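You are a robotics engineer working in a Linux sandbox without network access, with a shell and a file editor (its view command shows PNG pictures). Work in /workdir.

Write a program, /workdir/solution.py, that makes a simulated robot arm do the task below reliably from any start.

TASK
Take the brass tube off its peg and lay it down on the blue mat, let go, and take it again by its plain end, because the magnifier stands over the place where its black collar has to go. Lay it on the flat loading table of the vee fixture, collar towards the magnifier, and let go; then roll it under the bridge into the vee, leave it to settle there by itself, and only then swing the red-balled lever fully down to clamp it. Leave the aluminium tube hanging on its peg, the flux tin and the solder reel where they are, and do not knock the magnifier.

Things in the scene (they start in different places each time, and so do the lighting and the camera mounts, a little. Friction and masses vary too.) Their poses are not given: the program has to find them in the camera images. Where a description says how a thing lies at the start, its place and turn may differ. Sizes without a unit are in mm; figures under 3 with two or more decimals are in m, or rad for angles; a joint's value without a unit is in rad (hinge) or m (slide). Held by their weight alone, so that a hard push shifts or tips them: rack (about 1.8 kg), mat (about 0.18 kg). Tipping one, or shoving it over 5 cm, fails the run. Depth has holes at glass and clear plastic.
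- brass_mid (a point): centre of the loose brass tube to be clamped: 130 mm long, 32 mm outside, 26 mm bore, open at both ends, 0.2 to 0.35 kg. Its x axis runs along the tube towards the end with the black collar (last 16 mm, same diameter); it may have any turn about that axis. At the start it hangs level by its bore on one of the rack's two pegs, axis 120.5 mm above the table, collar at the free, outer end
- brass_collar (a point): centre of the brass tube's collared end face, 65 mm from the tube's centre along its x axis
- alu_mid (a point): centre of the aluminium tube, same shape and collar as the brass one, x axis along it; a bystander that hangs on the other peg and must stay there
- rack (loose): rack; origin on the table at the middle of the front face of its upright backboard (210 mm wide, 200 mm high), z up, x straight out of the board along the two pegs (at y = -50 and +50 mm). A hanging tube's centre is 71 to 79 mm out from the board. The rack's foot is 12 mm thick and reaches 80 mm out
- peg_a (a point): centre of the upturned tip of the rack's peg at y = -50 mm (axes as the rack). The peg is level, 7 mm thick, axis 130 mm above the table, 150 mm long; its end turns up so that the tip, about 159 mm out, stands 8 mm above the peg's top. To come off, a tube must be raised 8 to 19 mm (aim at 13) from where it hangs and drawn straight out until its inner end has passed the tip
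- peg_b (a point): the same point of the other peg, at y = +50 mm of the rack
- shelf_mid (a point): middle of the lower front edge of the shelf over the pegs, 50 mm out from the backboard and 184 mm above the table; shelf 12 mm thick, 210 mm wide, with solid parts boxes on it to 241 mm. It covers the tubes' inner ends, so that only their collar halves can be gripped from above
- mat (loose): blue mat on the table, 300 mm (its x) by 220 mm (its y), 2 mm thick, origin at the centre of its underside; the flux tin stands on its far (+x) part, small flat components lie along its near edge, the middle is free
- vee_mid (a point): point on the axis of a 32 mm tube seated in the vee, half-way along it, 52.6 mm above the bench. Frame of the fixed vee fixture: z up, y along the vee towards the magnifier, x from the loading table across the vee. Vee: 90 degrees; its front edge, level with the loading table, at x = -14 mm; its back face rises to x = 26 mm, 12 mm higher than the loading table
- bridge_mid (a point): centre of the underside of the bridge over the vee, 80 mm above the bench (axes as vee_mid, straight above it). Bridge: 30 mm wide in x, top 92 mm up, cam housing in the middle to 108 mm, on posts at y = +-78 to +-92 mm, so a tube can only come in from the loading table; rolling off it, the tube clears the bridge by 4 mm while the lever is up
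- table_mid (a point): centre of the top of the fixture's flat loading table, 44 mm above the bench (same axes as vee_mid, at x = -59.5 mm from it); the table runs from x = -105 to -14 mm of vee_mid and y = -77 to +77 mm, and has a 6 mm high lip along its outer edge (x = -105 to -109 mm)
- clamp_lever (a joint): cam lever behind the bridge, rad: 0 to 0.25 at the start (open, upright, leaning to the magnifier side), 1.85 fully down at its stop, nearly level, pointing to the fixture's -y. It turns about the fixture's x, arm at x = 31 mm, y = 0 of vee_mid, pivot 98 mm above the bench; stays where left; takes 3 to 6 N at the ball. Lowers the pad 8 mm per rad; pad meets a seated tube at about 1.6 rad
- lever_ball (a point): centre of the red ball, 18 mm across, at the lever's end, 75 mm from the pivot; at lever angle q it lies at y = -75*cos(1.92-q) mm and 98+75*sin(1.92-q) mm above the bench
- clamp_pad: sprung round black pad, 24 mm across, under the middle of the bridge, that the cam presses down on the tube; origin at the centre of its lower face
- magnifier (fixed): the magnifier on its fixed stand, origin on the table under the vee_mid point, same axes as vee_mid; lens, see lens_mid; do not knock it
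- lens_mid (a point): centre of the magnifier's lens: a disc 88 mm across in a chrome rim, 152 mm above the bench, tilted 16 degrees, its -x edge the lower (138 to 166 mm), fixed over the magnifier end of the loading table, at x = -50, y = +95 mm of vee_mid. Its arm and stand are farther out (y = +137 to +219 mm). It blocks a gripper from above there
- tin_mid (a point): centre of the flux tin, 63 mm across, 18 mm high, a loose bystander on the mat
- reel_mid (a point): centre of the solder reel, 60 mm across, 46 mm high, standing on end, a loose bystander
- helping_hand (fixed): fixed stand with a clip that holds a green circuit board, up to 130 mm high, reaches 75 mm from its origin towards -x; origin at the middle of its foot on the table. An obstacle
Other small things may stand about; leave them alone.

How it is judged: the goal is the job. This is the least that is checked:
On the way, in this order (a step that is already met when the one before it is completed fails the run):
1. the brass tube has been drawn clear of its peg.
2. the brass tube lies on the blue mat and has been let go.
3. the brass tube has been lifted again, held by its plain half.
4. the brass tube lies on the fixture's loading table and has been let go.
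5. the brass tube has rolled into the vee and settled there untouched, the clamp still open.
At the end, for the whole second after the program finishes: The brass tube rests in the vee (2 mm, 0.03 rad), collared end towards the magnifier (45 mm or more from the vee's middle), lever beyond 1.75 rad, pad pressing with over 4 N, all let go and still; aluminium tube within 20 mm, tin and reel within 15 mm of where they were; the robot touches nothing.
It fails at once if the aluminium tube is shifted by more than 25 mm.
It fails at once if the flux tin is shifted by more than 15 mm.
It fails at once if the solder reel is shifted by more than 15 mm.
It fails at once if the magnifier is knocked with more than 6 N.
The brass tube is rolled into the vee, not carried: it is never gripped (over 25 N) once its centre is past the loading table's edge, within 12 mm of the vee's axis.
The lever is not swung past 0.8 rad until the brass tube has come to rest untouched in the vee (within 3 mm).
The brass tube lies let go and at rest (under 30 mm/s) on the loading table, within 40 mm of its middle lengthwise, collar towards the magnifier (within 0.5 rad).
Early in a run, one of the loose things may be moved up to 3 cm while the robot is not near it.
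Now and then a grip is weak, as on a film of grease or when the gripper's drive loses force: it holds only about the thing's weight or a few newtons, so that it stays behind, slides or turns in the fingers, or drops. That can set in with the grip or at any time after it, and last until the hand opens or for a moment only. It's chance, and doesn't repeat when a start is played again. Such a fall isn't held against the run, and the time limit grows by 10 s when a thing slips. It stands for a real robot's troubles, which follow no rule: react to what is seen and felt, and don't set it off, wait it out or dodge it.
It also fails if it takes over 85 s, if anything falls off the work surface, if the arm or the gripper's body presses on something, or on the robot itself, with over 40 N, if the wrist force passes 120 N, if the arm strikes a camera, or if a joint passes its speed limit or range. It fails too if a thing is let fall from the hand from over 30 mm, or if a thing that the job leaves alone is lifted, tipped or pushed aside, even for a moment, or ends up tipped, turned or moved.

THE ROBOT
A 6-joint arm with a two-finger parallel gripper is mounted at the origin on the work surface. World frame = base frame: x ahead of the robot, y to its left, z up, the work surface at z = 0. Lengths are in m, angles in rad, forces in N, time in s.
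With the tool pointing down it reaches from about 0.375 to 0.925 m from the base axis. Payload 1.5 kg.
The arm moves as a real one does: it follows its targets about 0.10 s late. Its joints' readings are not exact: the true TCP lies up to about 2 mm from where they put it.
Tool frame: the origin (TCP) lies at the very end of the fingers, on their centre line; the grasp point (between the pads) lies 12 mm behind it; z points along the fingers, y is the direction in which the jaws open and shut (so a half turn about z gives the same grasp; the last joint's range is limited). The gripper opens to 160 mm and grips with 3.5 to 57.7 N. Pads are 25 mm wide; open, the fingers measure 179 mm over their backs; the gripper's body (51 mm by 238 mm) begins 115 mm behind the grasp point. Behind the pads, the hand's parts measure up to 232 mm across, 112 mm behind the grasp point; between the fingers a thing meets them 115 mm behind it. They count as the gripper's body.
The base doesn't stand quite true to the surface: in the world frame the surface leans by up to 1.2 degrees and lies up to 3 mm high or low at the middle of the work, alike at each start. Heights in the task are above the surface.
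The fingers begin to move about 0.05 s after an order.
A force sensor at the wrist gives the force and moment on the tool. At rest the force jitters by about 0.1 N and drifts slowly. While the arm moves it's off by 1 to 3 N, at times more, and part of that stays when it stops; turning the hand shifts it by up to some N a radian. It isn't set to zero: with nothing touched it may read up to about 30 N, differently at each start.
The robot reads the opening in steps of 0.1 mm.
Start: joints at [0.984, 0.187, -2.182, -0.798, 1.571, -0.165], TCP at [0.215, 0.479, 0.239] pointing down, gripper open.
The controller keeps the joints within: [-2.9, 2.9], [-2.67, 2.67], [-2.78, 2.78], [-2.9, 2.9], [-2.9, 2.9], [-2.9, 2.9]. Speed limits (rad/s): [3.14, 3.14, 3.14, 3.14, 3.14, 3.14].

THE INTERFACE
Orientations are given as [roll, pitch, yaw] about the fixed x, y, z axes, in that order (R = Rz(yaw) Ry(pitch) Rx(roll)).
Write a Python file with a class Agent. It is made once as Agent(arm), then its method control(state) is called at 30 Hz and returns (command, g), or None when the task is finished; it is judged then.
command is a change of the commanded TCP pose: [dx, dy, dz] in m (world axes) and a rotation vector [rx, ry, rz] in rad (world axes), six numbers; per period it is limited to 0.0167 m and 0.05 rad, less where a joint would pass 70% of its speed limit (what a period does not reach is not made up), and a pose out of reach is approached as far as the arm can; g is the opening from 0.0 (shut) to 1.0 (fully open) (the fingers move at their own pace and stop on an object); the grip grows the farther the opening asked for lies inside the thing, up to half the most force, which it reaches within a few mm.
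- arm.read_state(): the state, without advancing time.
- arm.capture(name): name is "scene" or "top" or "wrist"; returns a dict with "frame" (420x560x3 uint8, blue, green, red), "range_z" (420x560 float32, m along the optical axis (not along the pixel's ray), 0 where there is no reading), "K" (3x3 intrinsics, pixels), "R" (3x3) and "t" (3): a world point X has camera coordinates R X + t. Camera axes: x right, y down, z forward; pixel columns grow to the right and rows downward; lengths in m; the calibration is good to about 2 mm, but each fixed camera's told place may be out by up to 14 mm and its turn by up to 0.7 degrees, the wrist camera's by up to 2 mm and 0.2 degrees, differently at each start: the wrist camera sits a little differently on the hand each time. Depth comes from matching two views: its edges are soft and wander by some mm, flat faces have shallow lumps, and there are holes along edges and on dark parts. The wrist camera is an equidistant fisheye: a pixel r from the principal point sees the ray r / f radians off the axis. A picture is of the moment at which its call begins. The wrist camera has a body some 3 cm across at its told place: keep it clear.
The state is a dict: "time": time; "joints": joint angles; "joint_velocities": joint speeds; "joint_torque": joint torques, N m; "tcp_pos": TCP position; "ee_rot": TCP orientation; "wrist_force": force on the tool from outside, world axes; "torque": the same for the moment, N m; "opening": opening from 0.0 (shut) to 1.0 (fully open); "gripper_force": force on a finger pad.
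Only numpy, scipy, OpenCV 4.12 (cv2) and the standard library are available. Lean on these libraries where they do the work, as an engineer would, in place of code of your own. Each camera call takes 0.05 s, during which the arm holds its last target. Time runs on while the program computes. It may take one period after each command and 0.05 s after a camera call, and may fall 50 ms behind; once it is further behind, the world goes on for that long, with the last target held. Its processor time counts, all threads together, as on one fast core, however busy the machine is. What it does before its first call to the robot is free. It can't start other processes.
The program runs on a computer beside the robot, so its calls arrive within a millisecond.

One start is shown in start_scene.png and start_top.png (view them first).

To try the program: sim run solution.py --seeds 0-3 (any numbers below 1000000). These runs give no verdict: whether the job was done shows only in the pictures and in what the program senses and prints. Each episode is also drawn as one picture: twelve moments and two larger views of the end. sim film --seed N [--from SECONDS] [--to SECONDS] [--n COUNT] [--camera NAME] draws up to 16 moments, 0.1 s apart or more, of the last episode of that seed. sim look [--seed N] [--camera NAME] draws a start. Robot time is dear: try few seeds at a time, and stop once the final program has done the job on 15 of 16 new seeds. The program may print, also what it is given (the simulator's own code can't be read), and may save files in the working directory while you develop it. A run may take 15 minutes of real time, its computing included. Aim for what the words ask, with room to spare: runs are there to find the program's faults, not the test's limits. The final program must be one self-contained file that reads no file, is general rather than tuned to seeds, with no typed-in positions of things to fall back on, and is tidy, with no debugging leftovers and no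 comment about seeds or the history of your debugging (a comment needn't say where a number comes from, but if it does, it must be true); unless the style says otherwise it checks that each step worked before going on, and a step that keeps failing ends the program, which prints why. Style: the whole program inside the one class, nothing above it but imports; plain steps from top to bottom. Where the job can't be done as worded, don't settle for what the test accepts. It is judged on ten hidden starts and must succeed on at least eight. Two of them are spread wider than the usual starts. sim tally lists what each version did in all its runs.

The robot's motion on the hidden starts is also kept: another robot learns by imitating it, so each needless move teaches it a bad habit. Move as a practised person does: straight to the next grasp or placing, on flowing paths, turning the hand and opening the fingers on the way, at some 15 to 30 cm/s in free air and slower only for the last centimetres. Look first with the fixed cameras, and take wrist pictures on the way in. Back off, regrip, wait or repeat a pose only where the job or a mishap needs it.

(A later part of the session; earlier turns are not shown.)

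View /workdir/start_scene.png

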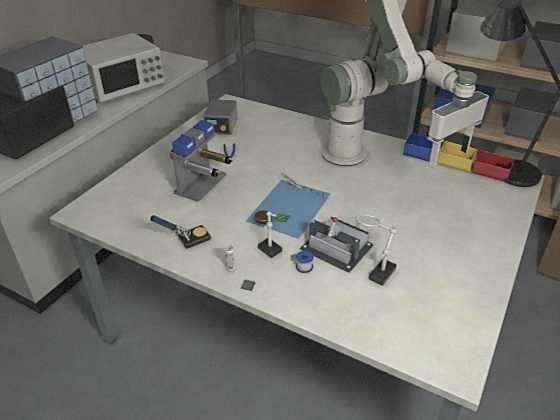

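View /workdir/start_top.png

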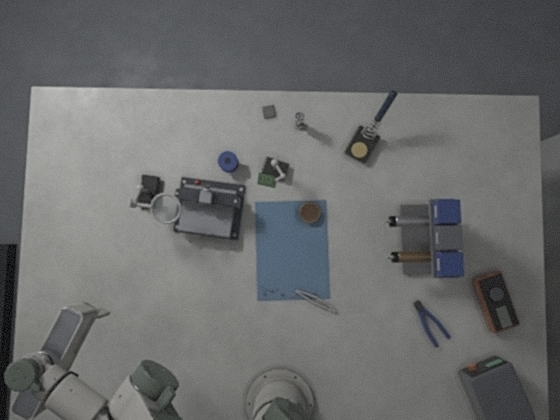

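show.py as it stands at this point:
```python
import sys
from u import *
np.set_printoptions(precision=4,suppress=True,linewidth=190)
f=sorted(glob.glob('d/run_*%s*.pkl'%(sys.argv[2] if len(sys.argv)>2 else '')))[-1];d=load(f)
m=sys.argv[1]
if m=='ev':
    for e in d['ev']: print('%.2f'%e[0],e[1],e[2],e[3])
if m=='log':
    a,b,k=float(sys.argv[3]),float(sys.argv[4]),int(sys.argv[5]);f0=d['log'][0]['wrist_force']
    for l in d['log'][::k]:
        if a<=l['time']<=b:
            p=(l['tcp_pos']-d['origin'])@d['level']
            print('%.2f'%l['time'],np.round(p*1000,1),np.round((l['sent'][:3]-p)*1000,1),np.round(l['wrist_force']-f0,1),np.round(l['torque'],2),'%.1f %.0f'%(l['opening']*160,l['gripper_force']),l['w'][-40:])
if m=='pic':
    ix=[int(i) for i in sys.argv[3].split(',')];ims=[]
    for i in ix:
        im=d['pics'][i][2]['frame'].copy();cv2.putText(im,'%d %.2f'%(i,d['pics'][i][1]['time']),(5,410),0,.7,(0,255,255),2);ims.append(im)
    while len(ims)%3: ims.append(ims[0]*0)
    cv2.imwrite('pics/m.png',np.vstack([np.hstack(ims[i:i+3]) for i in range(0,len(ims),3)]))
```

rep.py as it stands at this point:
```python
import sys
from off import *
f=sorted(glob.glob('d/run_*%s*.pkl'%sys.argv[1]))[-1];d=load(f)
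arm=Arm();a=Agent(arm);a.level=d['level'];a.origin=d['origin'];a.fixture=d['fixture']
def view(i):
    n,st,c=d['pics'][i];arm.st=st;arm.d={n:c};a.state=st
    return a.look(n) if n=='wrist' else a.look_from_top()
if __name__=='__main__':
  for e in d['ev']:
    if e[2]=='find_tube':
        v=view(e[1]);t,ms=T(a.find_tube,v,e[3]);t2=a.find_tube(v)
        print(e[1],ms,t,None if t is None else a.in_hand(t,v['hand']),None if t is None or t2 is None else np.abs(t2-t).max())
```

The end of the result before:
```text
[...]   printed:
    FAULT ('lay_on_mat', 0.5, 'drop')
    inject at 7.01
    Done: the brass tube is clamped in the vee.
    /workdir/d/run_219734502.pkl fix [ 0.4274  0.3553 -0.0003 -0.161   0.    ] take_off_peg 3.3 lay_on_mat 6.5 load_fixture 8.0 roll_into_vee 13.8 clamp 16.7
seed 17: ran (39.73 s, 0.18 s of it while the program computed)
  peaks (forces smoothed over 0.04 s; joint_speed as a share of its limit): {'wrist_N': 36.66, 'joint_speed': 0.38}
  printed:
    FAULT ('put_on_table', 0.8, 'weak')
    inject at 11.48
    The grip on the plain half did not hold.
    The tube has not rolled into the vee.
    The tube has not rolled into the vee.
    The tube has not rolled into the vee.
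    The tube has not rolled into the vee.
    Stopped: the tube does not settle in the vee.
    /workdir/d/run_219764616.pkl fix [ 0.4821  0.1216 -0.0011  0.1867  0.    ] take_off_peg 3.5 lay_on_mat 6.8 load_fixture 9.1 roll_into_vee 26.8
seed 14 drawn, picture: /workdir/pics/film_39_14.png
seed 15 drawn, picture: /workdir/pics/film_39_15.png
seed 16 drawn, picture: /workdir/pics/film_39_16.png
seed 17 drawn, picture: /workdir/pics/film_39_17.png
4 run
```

```bash
cd /workdir; python3 show.py ev 769780 | head -32; python3 show.py log 769780 5.2 7.2 2; python3 show.py ev 764616 | sed -n '26,$p'; cat > mp.py <<'E'
import sys
from rep import *
h=hm(d['heights'],d['heights']>-1,0,.25)[::-1,::-1].copy();h[(d['blue']>0)[::-1,::-1]]=(160,160,160)
mm=cv2.resize(h[50:150,130:260],None,fx=8,fy=8,interpolation=0)
ims=np.vstack([d['pics'][int(i)][2]['frame'][:400] for i in sys.argv[2:4]])
cv2.imwrite('pics/m2.png',np.hstack([mm,ims]))
E
python3 mp.py 769780 7 8
```

View /workdir/pics/m2.png

View /workdir/pics/film_39_17.png

```text
0.10 1 fit_fixture [0.5616 0.2817 0.0002 0.1022 0.    ]
0.10 1 find_tube [ 0.5795 -0.2344  0.1206  1.4411 -0.019 ]
0.17 1 halt [ 0.2151  0.4767  0.2403  1.1489 -0.0043]
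1.82 2 fit_fixture [0.5596 0.2869 0.0001 0.1189 0.    ]
2.87 3 find_tube None
3.25 4 find_tube [ 0.5804 -0.231   0.12    1.3954  0.004 ]
4.37 5 find_tube [ 0.5794 -0.2301  0.1199  1.4136  0.0059]
4.37 5 measure_held [-0.0218  0.0015  0.0102  0.0181  0.0056]
4.92 6 find_tube [ 0.5794 -0.2305  0.1326  1.4094  0.0123]
4.92 6 measure_held [-0.0217  0.0016  0.0101  0.0138  0.0127]
5.43 7 find_tube [ 0.5864 -0.2006  0.131   1.3953  0.0578]
5.43 7 measure_held [-0.0218  0.0016  0.0102  0.0124  0.0079]
5.63 7 halt [ 0.5949 -0.1545  0.1245  1.3818  0.135 ]
6.08 8 find_tube [ 0.5895 -0.1756  0.1315  1.3983  0.1775]
6.08 8 measure_held [-0.0217  0.0016  0.0095  0.0152  0.0424]
7.33 9 find_tube [ 0.5804 -0.2306  0.133   1.3921  0.0045]
7.33 9 measure_held [-0.0217  0.0016  0.0095  0.012   0.0463]
9.08 10 find_tube [ 0.5806 -0.2307  0.12    1.3943  0.0029]
9.43 11 find_tube [ 0.5804 -0.2311  0.1199  1.398   0.0017]
9.65 12 find_tube [ 0.5803 -0.231   0.12    1.3965  0.0045]
10.77 13 find_tube [ 0.5791 -0.231   0.1199  1.4097  0.0099]
10.77 13 measure_held [-0.0223  0.0015  0.0105  0.0131  0.0097]
11.32 14 find_tube [ 0.5791 -0.231   0.133   1.4154  0.0101]
11.32 14 measure_held [-0.0222  0.0015  0.0104  0.0187  0.0106]
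11.83 15 find_tube [ 0.5862 -0.2013  0.1308  1.395   0.061 ]
11.83 15 measure_held [-0.0223  0.0014  0.0105  0.0166  0.01  ]
12.03 15 halt [ 0.5951 -0.154   0.1241  1.3769  0.1354]
12.48 16 find_tube [ 0.5891 -0.1756  0.1314  1.3919  0.1718]
12.48 16 measure_held [-0.0222  0.0016  0.0099  0.0136  0.0364]
13.73 17 find_tube [ 0.5805 -0.2308  0.133   1.3964  0.0018]
13.73 17 measure_held [-0.0222  0.0015  0.0099  0.0147  0.0376]
15.48 18 find_tube [ 0.5803 -0.2308  0.12    1.3961  0.0044]
5.22 [ 586.6 -199.4  121.4] [ 3.6 14.4  0.2] [ 0.1 -0.9 -2.6] [0.07 0.02 0.06] 31.7 29 take_off_peg/draw_out/move/follow
5.28 [ 588.7 -192.1  121.3] [ 3.3 15.6  0.5] [-0.4 -1.1 -1.8] [0.04 0.02 0.04] 31.7 29 take_off_peg/draw_out/move/follow
5.35 [ 591.2 -183.5  121.7] [ 2.9 18.7  0.6] [ 1.9 -1.1 -1.7] [ 0.06 -0.03  0.04] 31.7 29 take_off_peg/draw_out/move/follow/glance
5.47 [ 593.9 -167.4  122.3] [ 2.2 14.3  1.2] [-0.5  1.5 -1.5] [0.16 0.01 0.04] 31.7 29 take_off_peg/draw_out/move/follow
5.53 [ 595.1 -160.2  122.9] [ 2.5 15.6  1.9] [-0.3 -0.9 -1.8] [-0.09  0.01  0.04] 31.7 29 take_off_peg/draw_out/move/follow
5.60 [ 595.2 -155.2  123.7] [ 3.9 18.9  2.5] [-2.6 -8.5 -2.9] [-2.24  0.68 -0.01] 31.7 29 take_off_peg/draw_out/move/follow
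5.67 [ 594.7 -153.6  125.1] [ 0.3 -0.9 -0.6] [ -9.9 -16.7   1.9] [-3.88  2.26  0.23] 31.7 29 take_off_peg/settle/follow
5.73 [ 595.2 -149.6  126.2] [-0.3 -4.9 -1.7] [-11.6  -3.5   6.5] [-0.83  2.62  0.67] 31.7 29 take_off_peg/settle/follow
5.80 [ 595.8 -151.1  125.7] [-0.8 -3.4 -1.3] [-0.2 -0.7 -1.8] [-0.11  0.02 -0.  ] 31.7 29 take_off_peg/settle/follow
5.87 [ 595.1 -153.5  125.4] [-0.1 -1.  -0.9] [-0.6 -1.1 -1.8] [-0.18  0.04  0.04] 31.7 29 take_off_peg/settle/follow
5.93 [ 595.1 -153.2  125.1] [-0.2 -1.4 -0.7] [-0.8 -0.5 -1.1] [-0.17  0.15  0.07] 31.7 29 take_off_peg/settle/follow
6.00 [ 595.2 -153.4  125.1] [-0.3 -1.1 -0.6] [-0.8 -0.3 -1. ] [-0.18  0.1   0.06] 31.7 29 take_off_peg/settle/follow
6.12 [ 595.4 -153.5  124.9] [-0.5 -1.7 -0.6] [-0.9 -0.7 -0.2] [-0.18  0.19  0.07] 31.7 29 take_off_peg/hang_back/move/follow
6.18 [ 595.3 -153.7  124.8] [-0.7 -3.2 -0.7] [-0.5 -0.2 -0.2] [-0.15  0.09  0.07] 31.7 29 take_off_peg/hang_back/move/follow
6.25 [ 594.9 -154.6  124.4] [-0.6 -4.9 -0.7] [ 0.7  0.7 -0.6] [-0.03 -0.    0.04] 31.7 29 take_off_peg/hang_back/move/follow
6.32 [ 594.3 -157.6  123.9] [-0.5 -5.7 -0.8] [-0.7  0.2 -1.3] [-0.08  0.04  0.05] 31.7 29 take_off_peg/hang_back/move/follow
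6.38 [ 594.2 -161.2  123.6] [-1.  -6.6 -1.2] [-0.9 -0.7 -1.8] [-0.06  0.04  0.04] 31.7 29 take_off_peg/hang_back/move/follow
6.45 [ 594.1 -164.9  123.3] [-1.6 -7.4 -1.4] [ 0.1 -0.4 -1. ] [-0.01  0.    0.04] 31.7 29 take_off_peg/hang_back/move/follow
6.52 [ 593.6 -168.9  122.6] [-1.8 -8.1 -1. ] [ 0.8  0.4 -2. ] [0.06 0.   0.05] 31.7 29 take_off_peg/hang_back/move/follow
6.58 [ 592.8 -173.   121.9] [-1.7 -8.5 -0.4] [-0.6  0.3 -1.8] [0.09 0.01 0.04] 31.7 29 take_off_peg/hang_back/move/follow
6.65 [ 591.9 -177.3  121.4] [-1.7 -8.8  0. ] [-0.8 -0.2 -2.1] [0.07 0.   0.04] 31.7 29 take_off_peg/hang_back/move/follow
6.72 [ 591.3 -181.1  121.2] [-1.8 -9.6  0.3] [ 0.1  0.1 -1.4] [ 0.14 -0.03  0.04] 31.7 29 take_off_peg/hang_back/move/follow
6.78 [ 590.1 -185.4  121. ] [-1.5 -9.9  0.6] [-0.8  0.9 -2.4] [ 0.15 -0.02  0.05] 31.7 29 take_off_peg/hang_back/settle/follow
6.85 [ 588.9 -190.4  120.9] [-1.1 -9.5  0.9] [-1.   0.6 -2.1] [0.13 0.02 0.05] 31.7 29 take_off_peg/hang_back/settle/follow
6.92 [ 588.2 -195.2  121.3] [-1.1 -8.8  0.9] [-0.3  0.2 -1.6] [ 0.18 -0.01  0.05] 31.7 29 take_off_peg/hang_back/settle/follow
6.98 [ 587.6 -200.2  121.8] [-1.1 -6.9  0.6] [-0.5  0.5 -1.6] [ 0.15 -0.02  0.04] 31.7 29 take_off_peg/hang_back/settle/follow
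7.05 [ 587.  -204.3  122.2] [-0.9 -4.8  0.3] [-0.7 -0.1 -1.6] [ 0.16 -0.01  0.04] 31.7 29 take_off_peg/hang_back/settle/follow
7.12 [ 586.5 -207.3  122.4] [-0.6 -3.   0.2] [ 0.1  0.1 -1.9] [ 0.16 -0.01  0.04] 31.7 29 take_off_peg/hang_back/settle/follow
7.18 [ 586.2 -209.2  122.5] [-0.2 -1.2  0.1] [ 0.2 -0.4 -2. ] [ 0.19 -0.01  0.04] 31.7 29 take_off_peg/hang_back/settle/follow
9.65 14 find_tube [ 0.4792 -0.1136  0.0159  1.6386  0.0036]
10.73 15 find_tube [ 0.4797 -0.1137  0.0159  1.6442  0.0047]
10.73 15 measure_held [0.0382 0.0005 0.0101 0.0052 0.0057]
11.35 16 find_tube [ 0.4727 -0.0892  0.0765  1.6597 -0.0038]
11.35 16 measure_held [ 0.0382  0.0006  0.0099  0.0076 -0.003 ]
11.70 17 find_tube [ 0.4603 -0.0367  0.1238  1.6859 -0.0321]
11.70 17 measure_held [ 0.0382  0.0004  0.0088  0.0008 -0.0299]
11.88 18 find_tube [ 0.454  -0.0184  0.0984  1.6931 -0.8945]
11.88 18 measure_held [ 0.0228  0.0003 -0.0202 -0.0078 -0.8921]
11.88 18 halt [ 0.4511 -0.0175  0.1085  1.7216  0.    ]
12.33 19 find_tube [ 0.4513 -0.0228  0.0771 -1.4879 -1.4969]
12.33 19 measure_held [-0.0045  0.001  -0.0324  0.005  -1.6441]
12.33 19 free_spot [ 0.4645 -0.1074  0.017   1.7261  0.    ]
13.07 19 halt [ 0.4525 -0.0186  0.1     1.7212  0.    ]
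13.12 20 find_tube [ 0.4511 -0.0239  0.0676 -1.6566 -1.4791]
13.12 20 measure_held [-0.005   0.0022 -0.0324  0.0214 -1.6588]
16.57 21 find_tube [ 0.4692 -0.1297  0.0226 -1.422   0.0855]
16.57 21 measure_held [0.023  0.0003 0.0067 0.0018 3.0555]
16.98 22 find_tube [ 0.4697 -0.1307  0.0158 -1.4194 -0.003 ]
20.47 23 find_tube [ 0.4709 -0.1327  0.016  -1.4226 -0.0046]
20.75 24 find_tube [ 0.4709 -0.1329  0.0159 -1.421  -0.0045]
21.83 25 find_tube [ 0.4717 -0.1335  0.0155 -1.4269 -0.0065]
21.83 25 measure_held [ 0.0381  0.      0.0096 -0.006  -0.0073]
22.45 26 find_tube [ 0.4767 -0.1258  0.0581 -1.2496 -0.0094]
22.45 26 measure_held [ 0.0381 -0.0001  0.0094 -0.0053 -0.0113]
23.07 27 find_tube [ 0.4907 -0.0886  0.0848 -0.6379 -0.0118]
23.07 27 measure_held [ 0.0402 -0.      0.0094 -0.0078 -0.0107]
23.68 28 find_tube [ 0.4931 -0.041   0.1126 -0.0229 -0.0132]
23.68 28 measure_held [ 0.0402 -0.      0.0093 -0.0094 -0.0119]
24.30 29 find_tube [ 0.4791  0.0054  0.1371  0.5951 -0.0114]
24.30 29 measure_held [ 0.038  -0.      0.0094 -0.0081 -0.0108]
24.92 30 find_tube [ 0.4558  0.0441  0.1488  1.2118 -0.0115]
24.92 30 measure_held [ 0.0382  0.      0.0095 -0.0081 -0.0112]
25.20 31 find_tube [ 0.4461  0.0594  0.1441  1.4878 -0.0093]
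25.20 31 measure_held [ 0.0408  0.0001  0.0095 -0.0057 -0.0084]
25.20 31 fit_fixture [ 0.4819  0.1218 -0.0012  0.1887  0.    ]
25.55 32 find_tube [ 0.4296  0.0771  0.0861  1.7323 -0.0099]
25.55 32 measure_held [ 0.0405 -0.0001  0.0093 -0.0092 -0.0107]
25.55 32 fit_fixture [ 0.481   0.1222 -0.0017  0.1852  0.    ]
26.42 32 halt [0.4333 0.0707 0.0481 1.7652 0.    ]
26.47 33 find_tube [0.4254 0.1106 0.058  1.7597 0.0024]
26.47 33 measure_held [ 0.0406  0.0001  0.0099 -0.0053  0.0027]
26.88 34 find_tube [0.4271 0.1105 0.058  1.7582 0.0006]
29.80 35 fit_fixture [ 0.4823  0.1222 -0.0011  0.1916  0.    ]
29.80 35 tube_before_bridge (np.float64(-0.03171776345632978), np.int64(2290))
32.72 36 fit_fixture [ 0.4821  0.1219 -0.0011  0.1831  0.    ]
32.72 36 tube_before_bridge (np.float64(-0.024686845732744774), np.int64(1846))
35.57 37 fit_fixture [ 0.4822  0.1215 -0.0011  0.1856  0.    ]
35.57 37 tube_before_bridge (np.float64(-0.019569116708456562), np.int64(1378))
38.38 38 fit_fixture [ 0.4821  0.1216 -0.0011  0.1867  0.    ]
38.38 38 tube_before_bridge (np.float64(-0.019280438281247328), np.int64(1390))
```

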